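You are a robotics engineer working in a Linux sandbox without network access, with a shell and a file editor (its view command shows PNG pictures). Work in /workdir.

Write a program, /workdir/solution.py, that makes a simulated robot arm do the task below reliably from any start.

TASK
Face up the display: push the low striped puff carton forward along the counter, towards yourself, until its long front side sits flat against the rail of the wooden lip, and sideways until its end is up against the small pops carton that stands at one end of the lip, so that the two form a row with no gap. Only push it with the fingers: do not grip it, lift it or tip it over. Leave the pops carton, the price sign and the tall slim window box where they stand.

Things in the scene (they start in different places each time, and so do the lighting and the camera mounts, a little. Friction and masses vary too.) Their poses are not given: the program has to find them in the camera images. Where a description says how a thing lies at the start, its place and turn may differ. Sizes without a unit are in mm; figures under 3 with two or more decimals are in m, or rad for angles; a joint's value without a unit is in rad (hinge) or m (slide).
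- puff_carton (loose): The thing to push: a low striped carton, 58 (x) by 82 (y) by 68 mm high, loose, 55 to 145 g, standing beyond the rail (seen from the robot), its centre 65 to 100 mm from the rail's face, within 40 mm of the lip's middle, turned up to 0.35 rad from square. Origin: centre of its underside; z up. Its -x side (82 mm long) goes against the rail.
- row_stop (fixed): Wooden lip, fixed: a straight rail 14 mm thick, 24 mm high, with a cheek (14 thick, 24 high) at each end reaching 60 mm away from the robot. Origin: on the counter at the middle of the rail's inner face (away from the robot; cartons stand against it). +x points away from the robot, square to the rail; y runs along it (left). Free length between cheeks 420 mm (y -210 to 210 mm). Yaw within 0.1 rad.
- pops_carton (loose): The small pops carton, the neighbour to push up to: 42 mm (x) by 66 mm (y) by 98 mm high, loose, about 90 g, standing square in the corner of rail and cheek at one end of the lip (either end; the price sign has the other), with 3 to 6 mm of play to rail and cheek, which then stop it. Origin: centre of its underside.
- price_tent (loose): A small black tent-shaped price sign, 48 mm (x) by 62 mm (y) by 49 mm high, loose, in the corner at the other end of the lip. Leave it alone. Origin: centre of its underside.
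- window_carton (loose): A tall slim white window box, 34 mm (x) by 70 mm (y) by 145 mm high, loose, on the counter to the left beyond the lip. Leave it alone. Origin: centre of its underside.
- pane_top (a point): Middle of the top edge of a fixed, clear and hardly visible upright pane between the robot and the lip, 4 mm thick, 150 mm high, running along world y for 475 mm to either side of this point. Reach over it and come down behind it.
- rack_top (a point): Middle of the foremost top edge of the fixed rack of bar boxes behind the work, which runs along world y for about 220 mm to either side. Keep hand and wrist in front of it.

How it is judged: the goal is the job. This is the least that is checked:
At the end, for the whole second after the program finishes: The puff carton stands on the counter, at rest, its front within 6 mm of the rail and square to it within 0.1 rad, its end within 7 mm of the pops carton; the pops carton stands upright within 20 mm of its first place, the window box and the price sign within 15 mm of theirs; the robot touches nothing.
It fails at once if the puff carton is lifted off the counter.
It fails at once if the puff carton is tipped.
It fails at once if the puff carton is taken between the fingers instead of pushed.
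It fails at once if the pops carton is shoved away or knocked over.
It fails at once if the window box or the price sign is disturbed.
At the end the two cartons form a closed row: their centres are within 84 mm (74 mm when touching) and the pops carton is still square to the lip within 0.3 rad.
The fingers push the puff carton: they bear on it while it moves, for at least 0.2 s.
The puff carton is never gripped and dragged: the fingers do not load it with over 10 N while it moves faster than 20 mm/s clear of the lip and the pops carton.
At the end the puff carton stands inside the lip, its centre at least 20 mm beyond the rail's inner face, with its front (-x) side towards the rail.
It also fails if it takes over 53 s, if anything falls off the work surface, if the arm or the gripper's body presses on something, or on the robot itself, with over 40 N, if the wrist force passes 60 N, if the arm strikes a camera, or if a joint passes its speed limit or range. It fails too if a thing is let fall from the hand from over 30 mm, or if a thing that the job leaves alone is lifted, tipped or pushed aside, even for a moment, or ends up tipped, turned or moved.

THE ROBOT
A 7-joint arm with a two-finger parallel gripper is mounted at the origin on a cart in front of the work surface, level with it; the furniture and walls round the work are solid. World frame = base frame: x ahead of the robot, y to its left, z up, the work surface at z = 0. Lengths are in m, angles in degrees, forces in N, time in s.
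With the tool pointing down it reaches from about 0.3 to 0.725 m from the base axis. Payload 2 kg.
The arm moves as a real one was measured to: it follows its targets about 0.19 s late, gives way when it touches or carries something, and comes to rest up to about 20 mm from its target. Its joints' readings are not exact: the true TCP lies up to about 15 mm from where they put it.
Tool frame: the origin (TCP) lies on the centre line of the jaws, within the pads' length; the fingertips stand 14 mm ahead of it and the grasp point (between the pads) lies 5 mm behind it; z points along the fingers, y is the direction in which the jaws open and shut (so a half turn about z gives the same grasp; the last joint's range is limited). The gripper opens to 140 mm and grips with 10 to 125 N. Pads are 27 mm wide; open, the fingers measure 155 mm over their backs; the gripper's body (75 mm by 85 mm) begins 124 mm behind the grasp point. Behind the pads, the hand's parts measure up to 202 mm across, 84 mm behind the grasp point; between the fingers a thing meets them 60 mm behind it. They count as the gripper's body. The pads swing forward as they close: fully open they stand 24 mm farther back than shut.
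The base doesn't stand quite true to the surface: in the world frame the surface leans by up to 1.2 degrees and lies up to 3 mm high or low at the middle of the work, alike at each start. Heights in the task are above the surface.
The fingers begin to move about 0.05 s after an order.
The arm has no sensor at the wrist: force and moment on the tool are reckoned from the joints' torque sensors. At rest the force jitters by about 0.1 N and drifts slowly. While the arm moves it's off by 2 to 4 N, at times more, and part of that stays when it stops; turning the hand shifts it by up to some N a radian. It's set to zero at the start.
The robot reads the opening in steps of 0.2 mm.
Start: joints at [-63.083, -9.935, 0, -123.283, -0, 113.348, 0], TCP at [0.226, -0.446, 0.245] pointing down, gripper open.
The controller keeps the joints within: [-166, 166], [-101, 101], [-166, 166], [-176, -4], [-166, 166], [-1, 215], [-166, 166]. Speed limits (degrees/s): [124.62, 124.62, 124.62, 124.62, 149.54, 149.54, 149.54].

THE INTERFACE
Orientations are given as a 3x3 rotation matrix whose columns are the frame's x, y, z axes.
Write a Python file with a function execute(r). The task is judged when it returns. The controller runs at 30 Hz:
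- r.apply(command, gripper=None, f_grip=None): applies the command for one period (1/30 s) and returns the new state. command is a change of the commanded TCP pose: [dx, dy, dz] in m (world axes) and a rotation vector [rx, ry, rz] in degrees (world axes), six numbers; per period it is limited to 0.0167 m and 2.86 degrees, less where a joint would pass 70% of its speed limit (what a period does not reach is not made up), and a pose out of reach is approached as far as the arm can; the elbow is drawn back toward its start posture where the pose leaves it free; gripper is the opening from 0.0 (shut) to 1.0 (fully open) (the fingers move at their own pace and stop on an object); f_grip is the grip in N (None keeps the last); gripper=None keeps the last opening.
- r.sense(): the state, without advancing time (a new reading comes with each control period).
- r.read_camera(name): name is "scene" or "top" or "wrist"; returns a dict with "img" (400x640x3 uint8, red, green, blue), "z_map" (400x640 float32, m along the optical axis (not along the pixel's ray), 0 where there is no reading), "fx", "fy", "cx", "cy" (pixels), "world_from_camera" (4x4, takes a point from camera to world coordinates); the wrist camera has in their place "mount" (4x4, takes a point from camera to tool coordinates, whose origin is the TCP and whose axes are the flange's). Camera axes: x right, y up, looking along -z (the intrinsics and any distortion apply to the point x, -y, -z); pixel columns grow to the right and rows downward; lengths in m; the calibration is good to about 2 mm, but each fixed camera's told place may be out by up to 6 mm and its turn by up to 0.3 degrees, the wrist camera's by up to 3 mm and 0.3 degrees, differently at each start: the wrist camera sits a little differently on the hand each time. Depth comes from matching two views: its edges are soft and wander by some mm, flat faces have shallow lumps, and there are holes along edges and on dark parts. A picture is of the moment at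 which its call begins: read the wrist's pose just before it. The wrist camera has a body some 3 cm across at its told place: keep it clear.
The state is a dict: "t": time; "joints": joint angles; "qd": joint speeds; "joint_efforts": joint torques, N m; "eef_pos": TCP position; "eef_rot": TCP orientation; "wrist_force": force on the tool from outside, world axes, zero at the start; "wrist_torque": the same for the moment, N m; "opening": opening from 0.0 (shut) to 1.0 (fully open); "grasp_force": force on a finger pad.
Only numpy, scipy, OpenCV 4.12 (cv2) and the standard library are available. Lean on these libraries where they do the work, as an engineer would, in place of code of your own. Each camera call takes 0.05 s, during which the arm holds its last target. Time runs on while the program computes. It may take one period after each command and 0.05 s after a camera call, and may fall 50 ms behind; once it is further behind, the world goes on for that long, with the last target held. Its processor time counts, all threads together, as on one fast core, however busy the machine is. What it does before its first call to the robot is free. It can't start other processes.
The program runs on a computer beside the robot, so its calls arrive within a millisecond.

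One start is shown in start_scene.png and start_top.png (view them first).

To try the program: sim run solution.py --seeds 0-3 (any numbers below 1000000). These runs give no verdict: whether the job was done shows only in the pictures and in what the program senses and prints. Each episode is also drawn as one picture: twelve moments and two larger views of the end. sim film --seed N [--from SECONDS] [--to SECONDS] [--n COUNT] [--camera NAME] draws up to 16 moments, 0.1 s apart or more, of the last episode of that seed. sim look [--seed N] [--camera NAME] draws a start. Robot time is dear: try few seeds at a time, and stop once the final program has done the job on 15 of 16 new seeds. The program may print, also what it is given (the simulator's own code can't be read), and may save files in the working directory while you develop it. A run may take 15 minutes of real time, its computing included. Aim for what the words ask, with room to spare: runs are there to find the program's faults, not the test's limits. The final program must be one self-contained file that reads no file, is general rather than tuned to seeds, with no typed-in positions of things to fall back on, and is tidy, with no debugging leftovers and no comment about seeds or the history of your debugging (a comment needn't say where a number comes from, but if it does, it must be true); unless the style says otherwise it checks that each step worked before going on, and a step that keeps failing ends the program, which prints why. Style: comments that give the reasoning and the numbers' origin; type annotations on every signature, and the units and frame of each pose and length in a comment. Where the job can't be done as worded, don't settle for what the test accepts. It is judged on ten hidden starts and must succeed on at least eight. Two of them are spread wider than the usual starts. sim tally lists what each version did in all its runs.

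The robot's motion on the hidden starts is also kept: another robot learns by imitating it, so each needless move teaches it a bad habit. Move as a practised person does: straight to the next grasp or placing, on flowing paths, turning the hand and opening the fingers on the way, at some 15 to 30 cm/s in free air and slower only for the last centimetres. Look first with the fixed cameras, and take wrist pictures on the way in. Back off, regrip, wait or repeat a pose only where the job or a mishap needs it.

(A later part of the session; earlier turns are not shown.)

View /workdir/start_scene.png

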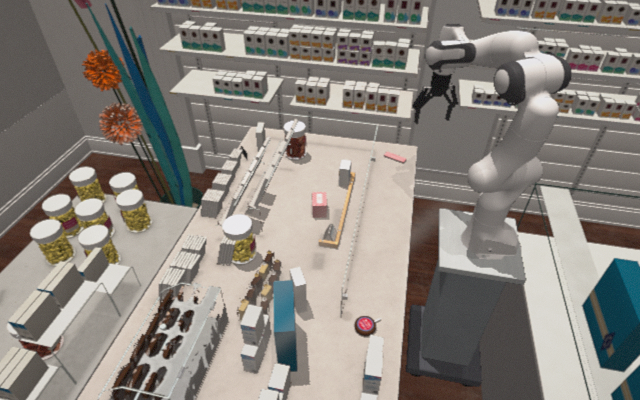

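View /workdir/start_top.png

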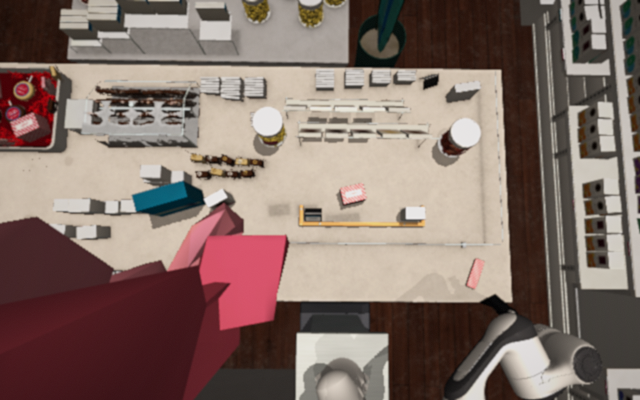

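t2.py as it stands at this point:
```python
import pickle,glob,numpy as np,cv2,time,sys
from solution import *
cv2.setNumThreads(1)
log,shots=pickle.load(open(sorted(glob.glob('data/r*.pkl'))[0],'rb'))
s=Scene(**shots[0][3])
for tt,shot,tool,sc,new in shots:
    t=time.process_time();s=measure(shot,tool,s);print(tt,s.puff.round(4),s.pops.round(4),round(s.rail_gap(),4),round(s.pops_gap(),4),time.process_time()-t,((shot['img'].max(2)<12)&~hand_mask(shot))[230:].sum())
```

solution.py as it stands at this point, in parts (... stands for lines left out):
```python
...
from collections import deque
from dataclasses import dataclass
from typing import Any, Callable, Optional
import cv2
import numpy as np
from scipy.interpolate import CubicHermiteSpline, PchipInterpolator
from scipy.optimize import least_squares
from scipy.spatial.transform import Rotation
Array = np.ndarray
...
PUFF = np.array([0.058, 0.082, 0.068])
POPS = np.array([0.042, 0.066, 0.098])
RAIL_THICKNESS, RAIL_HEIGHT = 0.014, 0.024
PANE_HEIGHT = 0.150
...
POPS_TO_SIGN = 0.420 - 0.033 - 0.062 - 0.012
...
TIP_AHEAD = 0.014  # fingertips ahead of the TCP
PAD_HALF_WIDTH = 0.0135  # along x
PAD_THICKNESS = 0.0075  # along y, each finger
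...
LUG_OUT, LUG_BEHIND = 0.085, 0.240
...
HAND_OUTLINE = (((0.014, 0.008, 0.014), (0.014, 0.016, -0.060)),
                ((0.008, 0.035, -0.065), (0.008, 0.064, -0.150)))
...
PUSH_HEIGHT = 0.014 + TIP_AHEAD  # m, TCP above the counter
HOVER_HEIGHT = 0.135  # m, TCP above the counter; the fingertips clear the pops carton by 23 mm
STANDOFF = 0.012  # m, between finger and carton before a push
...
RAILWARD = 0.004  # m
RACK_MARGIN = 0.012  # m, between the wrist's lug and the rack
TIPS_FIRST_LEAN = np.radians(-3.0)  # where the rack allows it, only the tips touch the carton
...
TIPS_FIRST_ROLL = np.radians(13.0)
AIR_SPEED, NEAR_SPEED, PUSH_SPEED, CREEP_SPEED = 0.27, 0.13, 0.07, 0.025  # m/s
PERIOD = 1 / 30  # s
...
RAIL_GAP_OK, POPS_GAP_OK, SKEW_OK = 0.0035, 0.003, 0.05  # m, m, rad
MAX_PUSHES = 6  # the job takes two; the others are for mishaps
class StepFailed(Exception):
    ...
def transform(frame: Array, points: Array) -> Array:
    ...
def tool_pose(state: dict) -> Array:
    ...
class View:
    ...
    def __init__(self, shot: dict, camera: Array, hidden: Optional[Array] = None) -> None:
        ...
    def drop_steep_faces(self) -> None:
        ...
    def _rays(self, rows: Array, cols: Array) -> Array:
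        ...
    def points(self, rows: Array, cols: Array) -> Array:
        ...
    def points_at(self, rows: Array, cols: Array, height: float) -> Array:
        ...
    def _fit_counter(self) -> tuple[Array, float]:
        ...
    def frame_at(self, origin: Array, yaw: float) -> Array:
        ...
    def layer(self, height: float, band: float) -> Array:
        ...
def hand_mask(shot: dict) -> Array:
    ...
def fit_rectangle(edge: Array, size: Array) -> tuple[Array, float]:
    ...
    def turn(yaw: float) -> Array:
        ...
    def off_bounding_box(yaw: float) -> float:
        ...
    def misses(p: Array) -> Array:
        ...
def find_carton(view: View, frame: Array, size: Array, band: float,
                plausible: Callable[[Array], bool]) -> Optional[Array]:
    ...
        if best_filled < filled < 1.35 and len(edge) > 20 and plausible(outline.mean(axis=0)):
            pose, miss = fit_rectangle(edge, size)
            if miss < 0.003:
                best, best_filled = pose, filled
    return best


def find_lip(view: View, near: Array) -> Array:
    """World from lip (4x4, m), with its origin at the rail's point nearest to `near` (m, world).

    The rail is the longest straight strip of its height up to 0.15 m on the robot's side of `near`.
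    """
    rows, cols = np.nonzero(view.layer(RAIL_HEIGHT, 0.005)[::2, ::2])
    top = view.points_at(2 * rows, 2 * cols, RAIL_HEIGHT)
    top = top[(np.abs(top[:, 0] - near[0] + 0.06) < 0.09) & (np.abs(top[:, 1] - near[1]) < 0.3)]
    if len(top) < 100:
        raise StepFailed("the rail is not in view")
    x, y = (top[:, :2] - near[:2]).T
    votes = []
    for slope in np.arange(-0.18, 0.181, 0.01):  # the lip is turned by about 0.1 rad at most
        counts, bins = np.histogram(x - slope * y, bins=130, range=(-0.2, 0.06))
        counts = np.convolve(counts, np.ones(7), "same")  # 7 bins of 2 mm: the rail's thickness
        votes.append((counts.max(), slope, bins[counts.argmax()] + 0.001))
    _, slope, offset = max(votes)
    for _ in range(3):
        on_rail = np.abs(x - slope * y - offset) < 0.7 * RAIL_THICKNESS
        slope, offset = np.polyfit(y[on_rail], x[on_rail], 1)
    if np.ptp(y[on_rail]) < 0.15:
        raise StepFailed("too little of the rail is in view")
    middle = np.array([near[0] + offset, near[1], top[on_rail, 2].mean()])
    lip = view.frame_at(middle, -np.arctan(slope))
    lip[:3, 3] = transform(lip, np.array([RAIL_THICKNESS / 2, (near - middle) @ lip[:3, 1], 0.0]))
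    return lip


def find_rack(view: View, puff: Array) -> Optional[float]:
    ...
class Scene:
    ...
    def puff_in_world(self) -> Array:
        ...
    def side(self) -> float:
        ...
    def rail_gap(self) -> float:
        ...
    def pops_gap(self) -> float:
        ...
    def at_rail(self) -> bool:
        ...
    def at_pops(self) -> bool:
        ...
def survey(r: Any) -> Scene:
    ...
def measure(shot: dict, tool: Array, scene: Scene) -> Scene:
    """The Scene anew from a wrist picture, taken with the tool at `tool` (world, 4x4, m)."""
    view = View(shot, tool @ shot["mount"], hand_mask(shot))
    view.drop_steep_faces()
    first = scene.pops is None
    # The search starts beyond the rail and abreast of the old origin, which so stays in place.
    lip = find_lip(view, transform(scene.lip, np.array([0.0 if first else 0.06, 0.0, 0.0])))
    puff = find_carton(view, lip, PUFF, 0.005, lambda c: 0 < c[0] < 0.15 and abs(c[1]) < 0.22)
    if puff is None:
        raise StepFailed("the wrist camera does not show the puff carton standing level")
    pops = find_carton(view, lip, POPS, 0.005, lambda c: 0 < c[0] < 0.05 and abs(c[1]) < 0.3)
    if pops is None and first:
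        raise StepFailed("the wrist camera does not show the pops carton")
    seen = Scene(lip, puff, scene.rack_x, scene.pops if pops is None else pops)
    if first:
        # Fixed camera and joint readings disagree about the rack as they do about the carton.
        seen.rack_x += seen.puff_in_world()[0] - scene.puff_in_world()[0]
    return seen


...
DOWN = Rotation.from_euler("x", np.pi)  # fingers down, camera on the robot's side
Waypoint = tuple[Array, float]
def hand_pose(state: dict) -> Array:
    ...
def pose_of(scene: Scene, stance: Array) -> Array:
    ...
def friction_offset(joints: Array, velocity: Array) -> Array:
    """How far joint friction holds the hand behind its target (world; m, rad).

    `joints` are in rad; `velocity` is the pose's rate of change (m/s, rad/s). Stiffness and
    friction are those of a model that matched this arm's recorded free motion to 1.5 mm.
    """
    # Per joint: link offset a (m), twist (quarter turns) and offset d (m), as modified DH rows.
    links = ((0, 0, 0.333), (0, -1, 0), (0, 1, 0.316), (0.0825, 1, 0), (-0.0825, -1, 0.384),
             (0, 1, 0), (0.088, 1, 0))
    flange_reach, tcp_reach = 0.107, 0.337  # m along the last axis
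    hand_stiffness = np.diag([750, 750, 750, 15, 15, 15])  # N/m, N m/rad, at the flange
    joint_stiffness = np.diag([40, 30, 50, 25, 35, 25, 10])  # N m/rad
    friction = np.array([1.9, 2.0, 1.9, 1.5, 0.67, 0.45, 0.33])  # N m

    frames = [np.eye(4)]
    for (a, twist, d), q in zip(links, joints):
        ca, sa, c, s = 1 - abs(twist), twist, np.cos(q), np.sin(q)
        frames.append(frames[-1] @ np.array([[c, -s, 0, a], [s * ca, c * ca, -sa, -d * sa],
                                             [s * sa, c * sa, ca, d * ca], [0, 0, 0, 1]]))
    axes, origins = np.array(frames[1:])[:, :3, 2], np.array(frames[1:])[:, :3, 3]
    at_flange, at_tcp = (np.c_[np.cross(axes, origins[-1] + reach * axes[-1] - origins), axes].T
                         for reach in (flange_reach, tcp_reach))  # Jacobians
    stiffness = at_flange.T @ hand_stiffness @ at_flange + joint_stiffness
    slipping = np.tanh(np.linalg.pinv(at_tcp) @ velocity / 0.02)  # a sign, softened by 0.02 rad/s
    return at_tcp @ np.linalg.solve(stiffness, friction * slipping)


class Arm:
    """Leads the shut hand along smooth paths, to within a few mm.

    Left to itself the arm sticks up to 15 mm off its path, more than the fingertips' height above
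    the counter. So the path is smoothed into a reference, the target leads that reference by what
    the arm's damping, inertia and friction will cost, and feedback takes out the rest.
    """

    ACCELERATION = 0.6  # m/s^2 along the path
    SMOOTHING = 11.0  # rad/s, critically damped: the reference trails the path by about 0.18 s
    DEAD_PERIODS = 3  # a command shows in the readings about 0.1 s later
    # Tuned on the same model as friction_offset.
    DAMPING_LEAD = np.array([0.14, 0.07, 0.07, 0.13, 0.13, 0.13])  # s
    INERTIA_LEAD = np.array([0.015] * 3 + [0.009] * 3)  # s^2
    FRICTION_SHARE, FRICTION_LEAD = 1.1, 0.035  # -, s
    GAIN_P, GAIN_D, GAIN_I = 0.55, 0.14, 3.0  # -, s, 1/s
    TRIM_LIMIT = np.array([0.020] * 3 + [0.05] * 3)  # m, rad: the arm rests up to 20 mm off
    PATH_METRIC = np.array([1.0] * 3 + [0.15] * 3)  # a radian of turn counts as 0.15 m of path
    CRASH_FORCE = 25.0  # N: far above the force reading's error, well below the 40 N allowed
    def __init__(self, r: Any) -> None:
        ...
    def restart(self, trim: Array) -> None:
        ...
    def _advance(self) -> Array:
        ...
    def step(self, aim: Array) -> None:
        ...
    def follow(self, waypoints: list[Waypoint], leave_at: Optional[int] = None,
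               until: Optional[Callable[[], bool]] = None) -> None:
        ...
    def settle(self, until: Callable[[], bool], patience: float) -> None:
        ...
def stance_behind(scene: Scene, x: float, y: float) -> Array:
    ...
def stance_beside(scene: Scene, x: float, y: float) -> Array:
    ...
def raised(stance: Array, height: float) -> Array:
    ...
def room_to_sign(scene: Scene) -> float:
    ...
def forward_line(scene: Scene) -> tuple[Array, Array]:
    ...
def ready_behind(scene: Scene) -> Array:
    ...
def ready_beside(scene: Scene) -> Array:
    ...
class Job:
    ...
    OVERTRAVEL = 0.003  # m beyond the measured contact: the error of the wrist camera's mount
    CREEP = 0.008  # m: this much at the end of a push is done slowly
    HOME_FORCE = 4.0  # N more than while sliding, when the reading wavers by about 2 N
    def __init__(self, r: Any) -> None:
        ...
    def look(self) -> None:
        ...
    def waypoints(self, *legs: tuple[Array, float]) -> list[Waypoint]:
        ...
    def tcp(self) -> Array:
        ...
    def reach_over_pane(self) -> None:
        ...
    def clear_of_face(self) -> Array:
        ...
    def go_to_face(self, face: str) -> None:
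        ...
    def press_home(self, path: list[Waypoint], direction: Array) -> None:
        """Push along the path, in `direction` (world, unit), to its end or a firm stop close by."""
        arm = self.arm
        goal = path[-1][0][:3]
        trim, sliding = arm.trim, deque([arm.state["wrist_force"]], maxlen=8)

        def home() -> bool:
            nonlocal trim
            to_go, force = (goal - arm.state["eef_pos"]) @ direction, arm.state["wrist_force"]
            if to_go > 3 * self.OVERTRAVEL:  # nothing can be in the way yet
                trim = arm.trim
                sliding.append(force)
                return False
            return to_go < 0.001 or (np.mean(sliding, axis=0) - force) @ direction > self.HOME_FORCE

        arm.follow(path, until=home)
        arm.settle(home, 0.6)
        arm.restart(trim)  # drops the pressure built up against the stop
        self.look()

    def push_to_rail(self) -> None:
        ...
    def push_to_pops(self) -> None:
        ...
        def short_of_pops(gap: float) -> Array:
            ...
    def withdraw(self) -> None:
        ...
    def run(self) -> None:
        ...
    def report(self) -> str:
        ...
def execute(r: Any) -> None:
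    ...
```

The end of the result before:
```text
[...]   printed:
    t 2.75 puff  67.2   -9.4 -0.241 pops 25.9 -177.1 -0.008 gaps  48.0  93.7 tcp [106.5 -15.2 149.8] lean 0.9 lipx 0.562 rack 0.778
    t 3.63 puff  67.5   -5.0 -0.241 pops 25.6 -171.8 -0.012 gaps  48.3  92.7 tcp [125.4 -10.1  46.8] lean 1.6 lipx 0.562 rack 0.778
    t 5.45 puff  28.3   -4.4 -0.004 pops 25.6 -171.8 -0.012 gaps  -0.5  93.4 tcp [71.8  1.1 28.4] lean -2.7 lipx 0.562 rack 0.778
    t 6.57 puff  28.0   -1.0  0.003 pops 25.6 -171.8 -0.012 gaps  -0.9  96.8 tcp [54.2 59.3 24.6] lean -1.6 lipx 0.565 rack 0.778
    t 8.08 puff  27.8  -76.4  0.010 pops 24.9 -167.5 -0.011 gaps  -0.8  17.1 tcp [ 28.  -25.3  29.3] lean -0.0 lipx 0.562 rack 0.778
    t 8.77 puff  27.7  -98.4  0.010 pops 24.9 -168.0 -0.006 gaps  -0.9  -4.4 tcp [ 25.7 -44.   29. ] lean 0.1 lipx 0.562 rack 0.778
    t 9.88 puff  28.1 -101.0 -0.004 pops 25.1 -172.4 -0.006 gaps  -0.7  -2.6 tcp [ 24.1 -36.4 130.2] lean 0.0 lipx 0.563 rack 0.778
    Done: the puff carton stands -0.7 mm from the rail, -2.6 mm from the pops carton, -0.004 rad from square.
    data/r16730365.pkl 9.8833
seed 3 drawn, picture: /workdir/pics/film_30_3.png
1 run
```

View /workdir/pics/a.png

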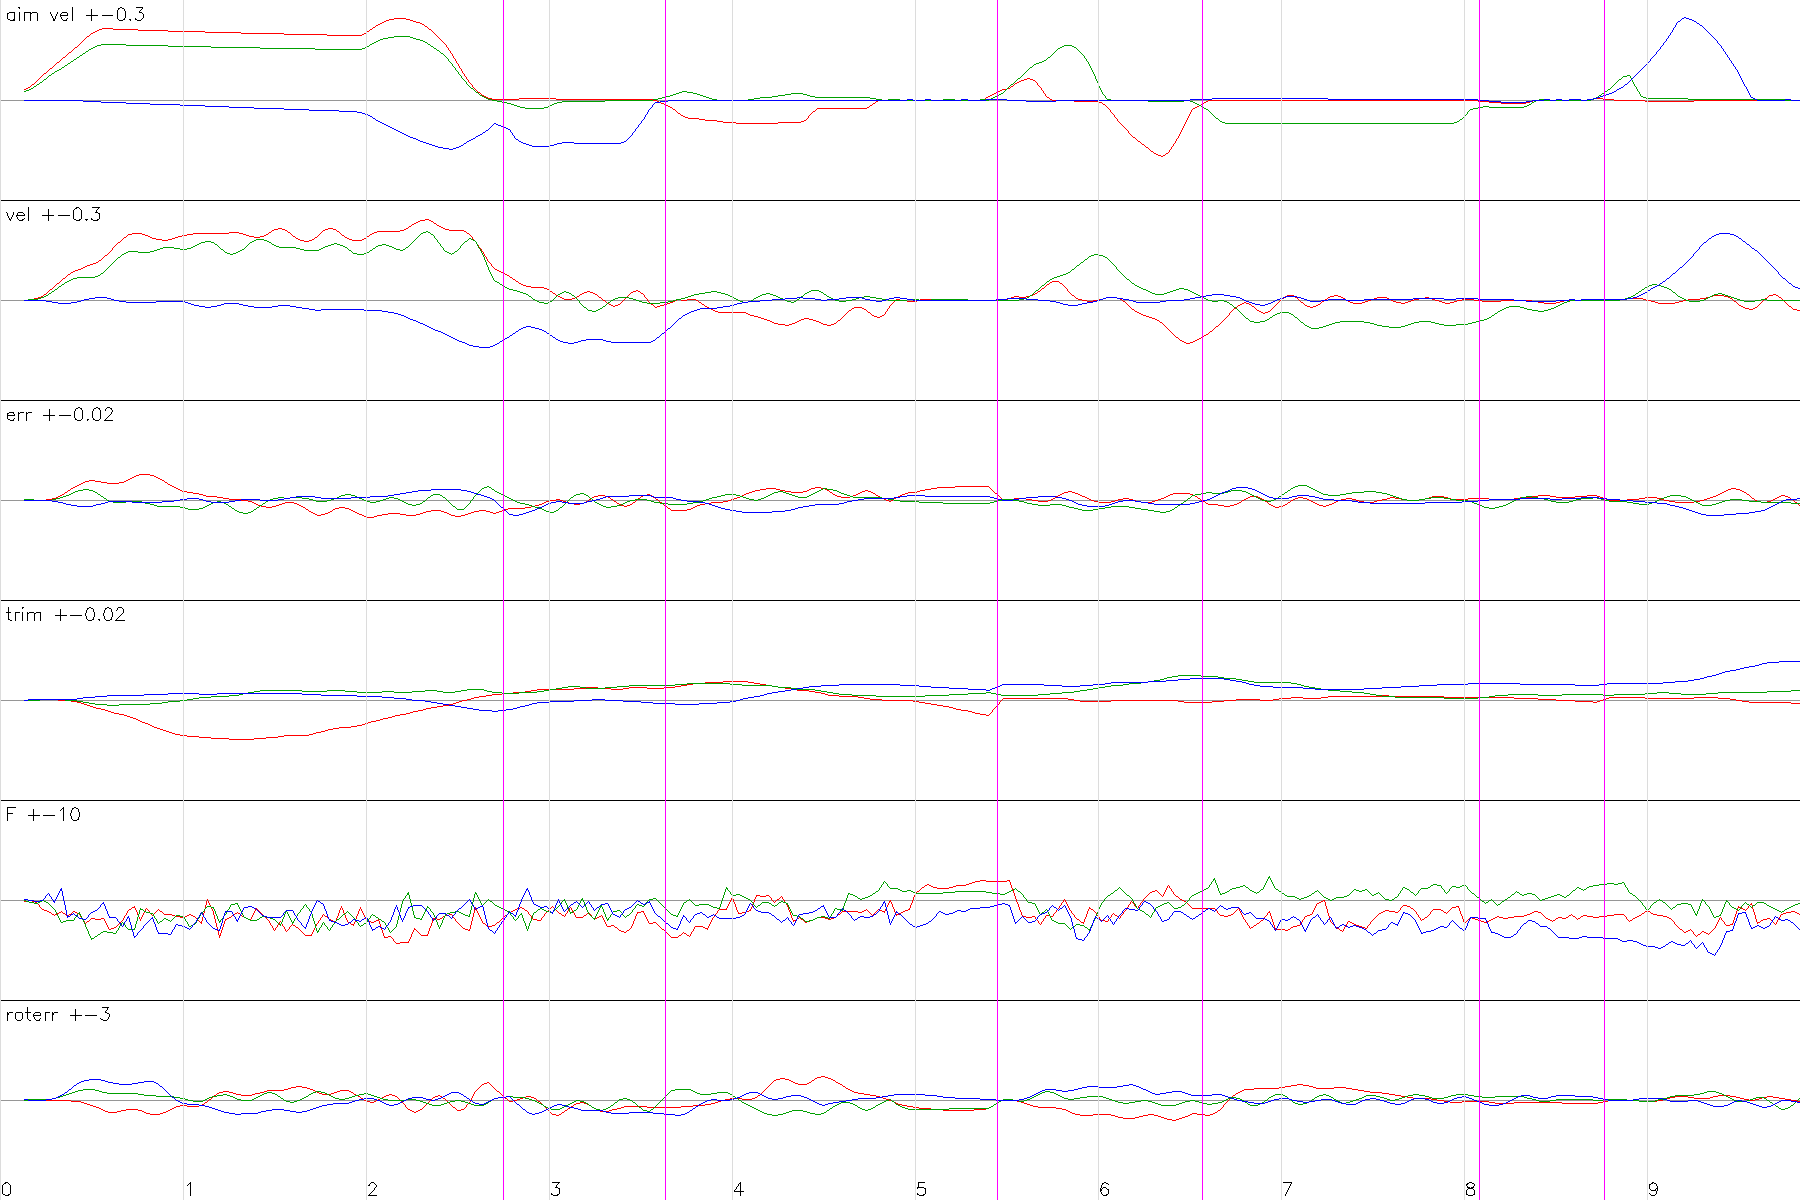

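```bash
cd /workdir; cat > ed.py <<'E'
s=open('solution.py').read()
def rep(a,b):
    global s
    assert s.count(a)==1,a
    s=s.replace(a,b)
def between(a,b,new):
    global s
    i=s.index(a);j=s.index(b,i);s=s[:i]+new+s[j:]
def save(): open('solution.py','w').write(s)
E
python3 - <<'E'
from ed import *
rep("0.55, 0.14, 3.0","0.45, 0.07, 3.0")
rep("arm.settle(home, 0.6)","arm.settle(home, 0.33)  # the hand trails the aim by 0.28 s")
rep("def find_lip",'''def align_with_end_face(view: View, lip: Array, pose: Array, size: Array) -> Array:
    """A carton's pose [x, y, yaw] (m, rad, lip frame), corrected by an end face if one shows.

    A top's outline is biased by a millimetre or two towards the camera; a face's depth is not.
    """
    upper_part = (view.height > size[2] - 0.025) & (view.height < size[2] - 0.006)
    rows, cols = np.nonzero((view.valid & ~view.level & upper_part)[::2, ::2])
    points = np.vstack([view.camera[:3, 3], view.points(2 * rows, 2 * cols)])
    offsets = transform(np.linalg.inv(lip), points)[:, :2] - pose[:2]
    cos, sin = np.cos(pose[2]), np.sin(pose[2])
    across, along = offsets @ [cos, sin], offsets @ [-sin, cos]
    if abs(along[0]) < size[1] / 2 + 0.030:  # the camera sees both ends edge-on, or neither
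        return pose
    miss = along - np.sign(along[0]) * size[1] / 2
    on_face = (np.abs(miss) < 0.006) & (np.abs(across) < size[0] / 2 - 0.006)
    if on_face.sum() < 15:
        return pose
    return pose + np.median(miss[on_face]) * np.array([-sin, cos, 0.0])


def find_lip''')
rep('''    seen = Scene(lip, puff, scene.rack_x, scene.pops if pops is None else pops)
''','''    pops = scene.pops if pops is None else align_with_end_face(view, lip, pops, POPS)
    seen = Scene(lip, align_with_end_face(view, lip, puff, PUFF), scene.rack_x, pops)
''')
save()
E
sed -i 's/\[0\],.rb/[-1],"rb/; s/"rb.))/"rb"))/' t2.py; python3 t2.py
cat > hook2.py <<'E'

_st=Arm.step; _n=[0]
def _step(self,aim):
    _st(self,aim);_n[0]+=1
    p=self.state['eef_pos']
    if p[2]<.055 and _n[0]%5==0:
        tool=tool_pose(self.r.sense());shot=self.r.read_camera('wrist');v=View(shot,tool@shot['mount'],hand_mask(shot));v.drop_steep_faces()
        n,l,st,_=cv2.connectedComponentsWithStats(v.layer(.07,.014));j=1+st[1:,4].argmax()
        rr,cc=np.nonzero((l==j)[::2,::2]);f=np.linalg.inv(v.frame_at(p,0));P=transform(f,v.points(2*rr,2*cc));c=P.mean(0)
        k=np.linalg.lstsq(np.c_[P[:,:2]-c[:2],np.ones(len(P))],P[:,2],rcond=None)[0]
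        print(f"      t{self.state['t']:.2f} tilt {np.degrees(k[:2]).round(1)} h {k[2]*1e3:.1f} z {transform(f,p)[2]*1e3:.1f} lean {np.degrees(tool[0,2]):.1f} F {self.state['wrist_force'].round(1)}")
Arm.step=_step
E
cat solution.py hook.py hook2.py > dev2.py; sim run dev2.py --seeds 7,14,21
```

```text
2.75 [ 0.0672 -0.0094 -0.2413] [ 0.0259 -0.1783 -0.0077] 0.048 0.095 0.035844747999999926 102
3.6333 [ 0.0675 -0.005  -0.2415] [ 0.0255 -0.1739 -0.0118] 0.0483 0.0949 0.03231339700000002 71
5.45 [ 0.0283 -0.0044 -0.0038] [ 0.0255 -0.1739 -0.0118] -0.0005 0.0955 0.022355087999999856 68
6.5667 [ 0.028  -0.0024  0.0031] [ 0.0255 -0.1739 -0.0118] -0.0009 0.0975 0.02295361500000004 70
8.0833 [ 0.0278 -0.0764  0.0101] [ 0.0249 -0.1698 -0.0111] -0.0008 0.0194 0.027385546000000094 97
8.7667 [ 0.0277 -0.0984  0.01  ] [ 0.0249 -0.1698 -0.0064] -0.0009 -0.0026 0.02930563300000011 80
9.8833 [ 0.0281 -0.1002 -0.0045] [ 0.0251 -0.1746 -0.0063] -0.0007 0.0003 0.02755232299999988 98
seed 7: ran (12.72 s)
  peaks (forces smoothed over 0.04 s; joint_speed as a share of its limit): {'wrist_N': 1.41, 'joint_speed': 0.35}
  printed:
    t 3.27 puff  74.3  -13.9  0.221 pops 25.6  130.2 -0.000 gaps  54.3  70.1 tcp [112.9 -16.9 146.6] lean -3.6 lipx 0.531 rack 0.786
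    t 4.18 puff  74.3  -10.5  0.224 pops 25.6  133.6  0.004 gaps  54.4  70.2 tcp [134.1 -15.5  46.7] lean -2.8 lipx 0.530 rack 0.786
          t4.32 tilt [-2.2 -0.5] h 68.9 z 32.8 lean -1.5 F [-3.  -0.4  1.7]
          t4.53 tilt [-2.8 -0.2] h 68.7 z 28.3 lean -1.6 F [-0.5  2.1  1. ]
          t4.75 tilt [-3.3 -0.2] h 68.6 z 27.2 lean -1.6 F [0.1 2.5 1.3]
          t4.97 tilt [-3.7 -0.3] h 68.7 z 27.1 lean -1.6 F [-0.4  1.   1.3]
          t5.18 tilt [-5.1 -0.4] h 68.9 z 27.0 lean -1.6 F [-0.9  2.2  1. ]
          t5.40 tilt [-5.  -0.3] h 68.9 z 27.1 lean -1.7 F [-1.4  1.7 -0.1]
          t5.62 tilt [-3.8 -0.1] h 68.6 z 27.4 lean -1.5 F [-1.7  2.4 -0.5]
          t5.83 tilt [-5.7 -0.1] h 68.9 z 27.4 lean -1.5 F [-0.9  2.8  0.1]
          t6.05 tilt [-2.8 -0. ] h 68.4 z 27.4 lean -1.5 F [-0.3  2.8  1. ]
    t 6.22 puff  28.2  -13.5 -0.001 pops 25.0  135.8  0.005 gaps  -0.7  75.3 tcp [ 71.5 -18.3  27.1] lean -2.9 lipx 0.528 rack 0.786
          t6.32 tilt [-3.3 -0. ] h 68.6 z 27.0 lean -1.6 F [-0.4  3.7  1. ]
          t6.53 tilt [-1.3 -0.2] h 68.3 z 28.1 lean -1.5 F [-2.7  2.6  1.9]
          t6.75 tilt [-2.8 -2.8] h 68.9 z 27.8 lean -1.7 F [-1.6  3.5  0.2]
          t6.97 tilt [-2.7 -5.7] h 68.9 z 29.1 lean -1.6 F [-3.3  0.6  0.9]
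          t7.18 tilt [-3.2 -7. ] h 68.9 z 30.3 lean -1.3 F [-1.4  3.   1.5]
          t7.40 tilt [-3.6 -5.1] h 68.5 z 28.4 lean -0.6 F [-1.5  2.6  1.8]
    t 7.63 puff  28.0  -13.4 -0.006 pops 25.0  135.8  0.005 gaps  -0.7  75.2 tcp [ 55.7 -76.6  29.3] lean -0.9 lipx 0.525 rack 0.786
          t7.67 tilt [-7.6 -6.2] h 68.6 z 29.9 lean 0.9 F [-0.5  1.9  1.8]
          t7.88 tilt [-9.2 -6.4] h 68.7 z 32.2 lean 1.6 F [-1.3 -0.   1.9]
          t8.10 tilt [-8.3 -4.3] h 68.5 z 28.1 lean 1.6 F [-1.8 -0.1 -0. ]
          t8.32 tilt [-8.7 -4.1] h 68.6 z 28.2 lean 1.6 F [-2.8 -3.7  0.1]
          t8.53 tilt [-9.2 -4.2] h 68.6 z 28.2 lean 1.5 F [-1.3 -2.6  1.8]
          t8.75 tilt [-13.3  -6. ] h 68.9 z 27.0 lean 1.5 F [-2.2 -2.1  0.8]
          t8.97 tilt [-8.2 -3.8] h 68.5 z 26.6 lean 1.5 F [-1.6  0.2  0.4]
          t9.18 tilt [-8.4 -3.7] h 68.5 z 26.0 lean 1.4 F [-2.4  0.2  0.5]
    t 9.28 puff  27.3   42.7 -0.000 pops 24.8  137.8  0.002 gaps  -1.7  21.1 tcp [25.9 -7.1 25.9] lean -0.2 lipx 0.525 rack 0.786
          t9.45 tilt [-7.3 -3.1] h 68.4 z 25.8 lean 1.4 F [-3.6 -0.9  0.7]
          t9.67 tilt [-5.6 -2.5] h 68.3 z 25.9 lean 1.4 F [-2.9 -0.6  1.5]
          t9.88 tilt [-5.8 -2.4] h 68.3 z 26.6 lean 1.4 F [-2.8 -1.2  1.3]
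          t10.10 tilt [-6.  -2.3] h 68.3 z 27.3 lean 1.5 F [-2.5 -0.3  1.3]
    t10.20 puff  26.8   67.5 -0.005 pops 24.6  138.3  0.008 gaps  -2.0  -3.2 tcp [22.4 14.4 27.3] lean -0.2 lipx 0.526 rack 0.786
          t10.37 tilt [-11.   -4.4] h 68.7 z 27.5 lean 1.5 F [-1.9 -0.3  0.2]
          t10.58 tilt [-18.4  -7.8] h 69.2 z 34.5 lean 1.9 F [-2.7  1.8 -1.1]
    t11.42 puff  28.0   60.6  0.016 pops 24.8  134.6  0.012 gaps  -0.3  -0.0 tcp [ 20.4   5.1 132. ] lean 0.1 lipx 0.527 rack 0.786
    Done: the puff carton stands -0.3 mm from the rail, -0.0 mm from the pops carton, 0.016 rad from square.
    data/r16830164.pkl 11.4167
seed 14: ran (5.7 s, 0.05 s of it while the program computed)
  peaks (forces smoothed over 0.04 s; joint_speed as a share of its limit): {'wrist_N': 1.24, 'joint_speed': 0.3}
  printed:
    t 3.20 puff  85.8  -14.9  0.155 pops 25.0  155.5 -0.001 gaps  63.1  96.4 tcp [131.3 -22.3 150.6] lean 19.2 lipx 0.617 rack 0.781
          t4.15 tilt [-6.1 -1.1] h 68.4 z 42.0 lean 20.9 F [1.7 1.7 0. ]
    Stopped: the rail is not in view.
    data/r16801769.pkl 4.35
seed 21: ran (16.23 s)
  peaks (forces smoothed over 0.04 s; joint_speed as a share of its limit): {'wrist_N': 2.53, 'joint_speed': 0.31}
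  printed:
    t 3.23 puff  84.5  -15.3 -0.278 pops 22.6 -226.9 -0.012 gaps  66.7 137.5 tcp [137.9 -14.9 150. ] lean 15.7 lipx 0.605 rack 0.781
    t 4.12 puff  46.9   -9.6 -0.184 pops 22.6 -226.9 -0.012 gaps  25.5 143.3 tcp [118.    1.1  53.6] lean 17.0 lipx 0.643 rack 0.781
          t4.15 tilt [-12.8   3.1] h 68.7 z 44.8 lean 17.8 F [1.9 1.  1.2]
          t4.37 tilt [-5.   1.3] h 68.1 z 36.1 lean 17.6 F [1.7 1.8 2.8]
          t4.58 tilt [-9.8  2.7] h 68.4 z 33.0 lean 16.4 F [1.5 1.  1.4]
          t4.80 tilt [-10.5   2.5] h 68.4 z 30.6 lean 14.7 F [2.6 1.2 0.2]
          t5.02 tilt [-9.9  2. ] h 68.4 z 30.5 lean 12.6 F [2.4 1.6 0.2]
          t5.23 tilt [-10.1   2.1] h 68.4 z 30.2 lean 10.9 F [2.8 1.5 1.4]
          t5.45 tilt [-4.8  1. ] h 68.1 z 29.8 lean 9.9 F [2.1 0.9 1.2]
          t5.67 tilt [-8.3  1.7] h 68.3 z 29.4 lean 8.9 F [2.3 2.4 0.2]
          t5.88 tilt [-8.   1.7] h 68.4 z 28.7 lean 8.6 F [1.9 2.5 0.1]
    t 6.08 puff  63.0  -12.1 -0.115 pops 22.6 -226.9 -0.012 gaps  38.7 140.7 tcp [114.7  -3.3  28.7] lean 7.7 lipx 0.604 rack 0.781
          t6.15 tilt [-9.4  2.1] h 68.4 z 28.8 lean 8.6 F [1.  1.8 0.1]
          t6.37 tilt [-6.2  1.5] h 68.2 z 30.3 lean 10.4 F [-0.1  0.3 -1.4]
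          t6.58 tilt [-6.3  1.4] h 68.2 z 30.0 lean 12.3 F [-0.9  0.6 -1.2]
    t 6.75 puff  63.1  -11.7 -0.113 pops 22.6 -226.9 -0.012 gaps  38.7 141.1 tcp [126.6  -0.8  28.8] lean 10.8 lipx 0.603 rack 0.781
          t6.85 tilt [-11.1   2.3] h 68.7 z 30.4 lean 11.6 F [-0.5  0.6  0. ]
          t7.07 tilt [-7.6  1.5] h 68.3 z 30.0 lean 10.3 F [ 1.7 -0.4  0.2]
          t7.28 tilt [-10.3   1.6] h 68.5 z 30.0 lean 8.5 F [ 3.9  1.1 -1. ]
          t7.50 tilt [-7.8  1.2] h 68.4 z 29.8 lean 6.4 F [ 3.5 -0.1  0.8]
          t7.72 tilt [-10.5   1.7] h 68.8 z 29.9 lean 4.2 F [2.3 2.  1.3]
          t7.93 tilt [-4.5  0.8] h 68.2 z 30.3 lean 1.9 F [ 2.8  2.7 -0.1]
          t8.15 tilt [-5.8  1.2] h 68.5 z 29.8 lean 0.2 F [1.2 1.7 0.1]
          t8.37 tilt [-3.6  0.9] h 68.3 z 29.2 lean -0.8 F [1.2 1.5 0.2]
          t8.58 tilt [-4.4  1.1] h 68.4 z 28.7 lean -1.1 F [1.9 1.5 1. ]
          t8.80 tilt [-5.9  1.6] h 68.6 z 28.7 lean -1.1 F [2.5 0.8 2.2]
    t 8.90 puff  28.1  -25.6  0.004 pops 22.6 -226.9 -0.012 gaps  -0.7 127.3 tcp [ 72.7 -12.7  28.7] lean -2.0 lipx 0.604 rack 0.781
          t9.07 tilt [-3.1  0.8] h 68.2 z 28.5 lean -1.0 F [-0.4  1.9 -0. ]
          t9.28 tilt [-5.   2.5] h 68.6 z 29.1 lean 0.9 F [ 1.  -0.9 -0. ]
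          t9.50 tilt [-3.   3.2] h 68.3 z 27.5 lean 1.2 F [ 0.  -0.5  2. ]
          t9.72 tilt [-2.8  4.2] h 68.2 z 26.5 lean 1.2 F [0.3 1.4 0.5]
          t9.93 tilt [-2.   3.1] h 68.1 z 25.3 lean 1.2 F [ 1.8  0.6 -0.6]
          t10.15 tilt [-10.4  12. ] h 68.9 z 23.6 lean 0.9 F [ 1.5  1.3 -0.6]
    t10.28 puff  27.9  -23.8  0.002 pops 22.6 -226.9 -0.012 gaps  -1.0 129.1 tcp [50.2 41.3 24.2] lean 0.4 lipx 0.605 rack 0.781
          t10.42 tilt [-8.9  8.1] h 68.5 z 27.1 lean 0.4 F [ 2.1  1.5 -0.7]
          t10.63 tilt [-10.2   7.3] h 68.6 z 26.3 lean -0.2 F [ 2.   1.2 -0.1]
          t10.85 tilt [-6.6  4.3] h 68.2 z 26.5 lean -0.1 F [1.2 3.  1.1]
          t11.07 tilt [-6.7  4.6] h 68.2 z 26.9 lean -0.1 F [-0.5  3.4  0.6]
          t11.28 tilt [-9.1  6. ] h 68.5 z 27.3 lean -0.1 F [1.5 3.4 0.6]
          t11.50 tilt [-6.   3.8] h 68.2 z 27.7 lean -0.1 F [1.4 2.9 0.1]
          t11.72 tilt [-5.9  3.8] h 68.2 z 28.0 lean -0.0 F [ 0.6  3.  -0.4]
          t11.93 tilt [-6.2  3.9] h 68.2 z 28.4 lean -0.0 F [0.4 1.5 0.1]
          t12.15 tilt [-12.7   7.6] h 68.7 z 28.8 lean 0.0 F [ 0.3  2.4 -0.2]
          t12.37 tilt [-11.5   7.2] h 68.6 z 29.2 lean 0.1 F [-0.1  3.  -1.3]
          t12.58 tilt [-17.    9.7] h 69.1 z 29.5 lean 0.1 F [2.2 2.6 0.9]
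    t12.82 puff  27.2 -132.1  0.011 pops 24.4 -221.0 -0.008 gaps  -1.3  14.9 tcp [ 27.5 -82.2  29.7] lean 0.1 lipx 0.602 rack 0.781
          t12.85 tilt [-3.4  2.1] h 68.0 z 29.8 lean 0.2 F [-0.7  2.3  0.7]
          t13.07 tilt [-1.8  1. ] h 67.8 z 29.8 lean 0.1 F [-0.4  2.7  1.3]
          t13.28 tilt [-8.   4.5] h 68.3 z 28.8 lean 0.1 F [-0.7  2.3  0.6]
          t13.50 tilt [-9.5  5.2] h 68.4 z 28.7 lean 0.1 F [-0.   2.5  0.2]
    t13.67 puff  27.2 -148.9  0.002 pops 24.5 -221.0  0.001 gaps  -1.7  -2.0 tcp [ 25.6 -96.4  28.7] lean 0.1 lipx 0.602 rack 0.781
          t13.77 tilt [-8.2  4.5] h 68.3 z 28.7 lean 0.0 F [0.3 2.6 0.3]
          t13.98 tilt [-10.7   6.4] h 68.5 z 30.9 lean -0.1 F [ 0.8 -0.7 -0.4]
          t14.20 tilt [-8.9  5.7] h 68.4 z 43.5 lean -0.2 F [ 2.   0.6 -0.7]
    t14.93 puff  27.3 -151.3 -0.013 pops 24.2 -225.0 -0.019 gaps  -1.2  -0.2 tcp [ 24.4 -88.4 130. ] lean 0.2 lipx 0.604 rack 0.781
    Done: the puff carton stands -1.2 mm from the rail, -0.2 mm from the pops carton, -0.013 rad from square.
    data/r16838873.pkl 14.9333
seed 7 drawn, picture: /workdir/pics/film_33_7.png
seed 14 drawn, picture: /workdir/pics/film_33_14.png
seed 21 drawn, picture: /workdir/pics/film_33_21.png
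3 run
```

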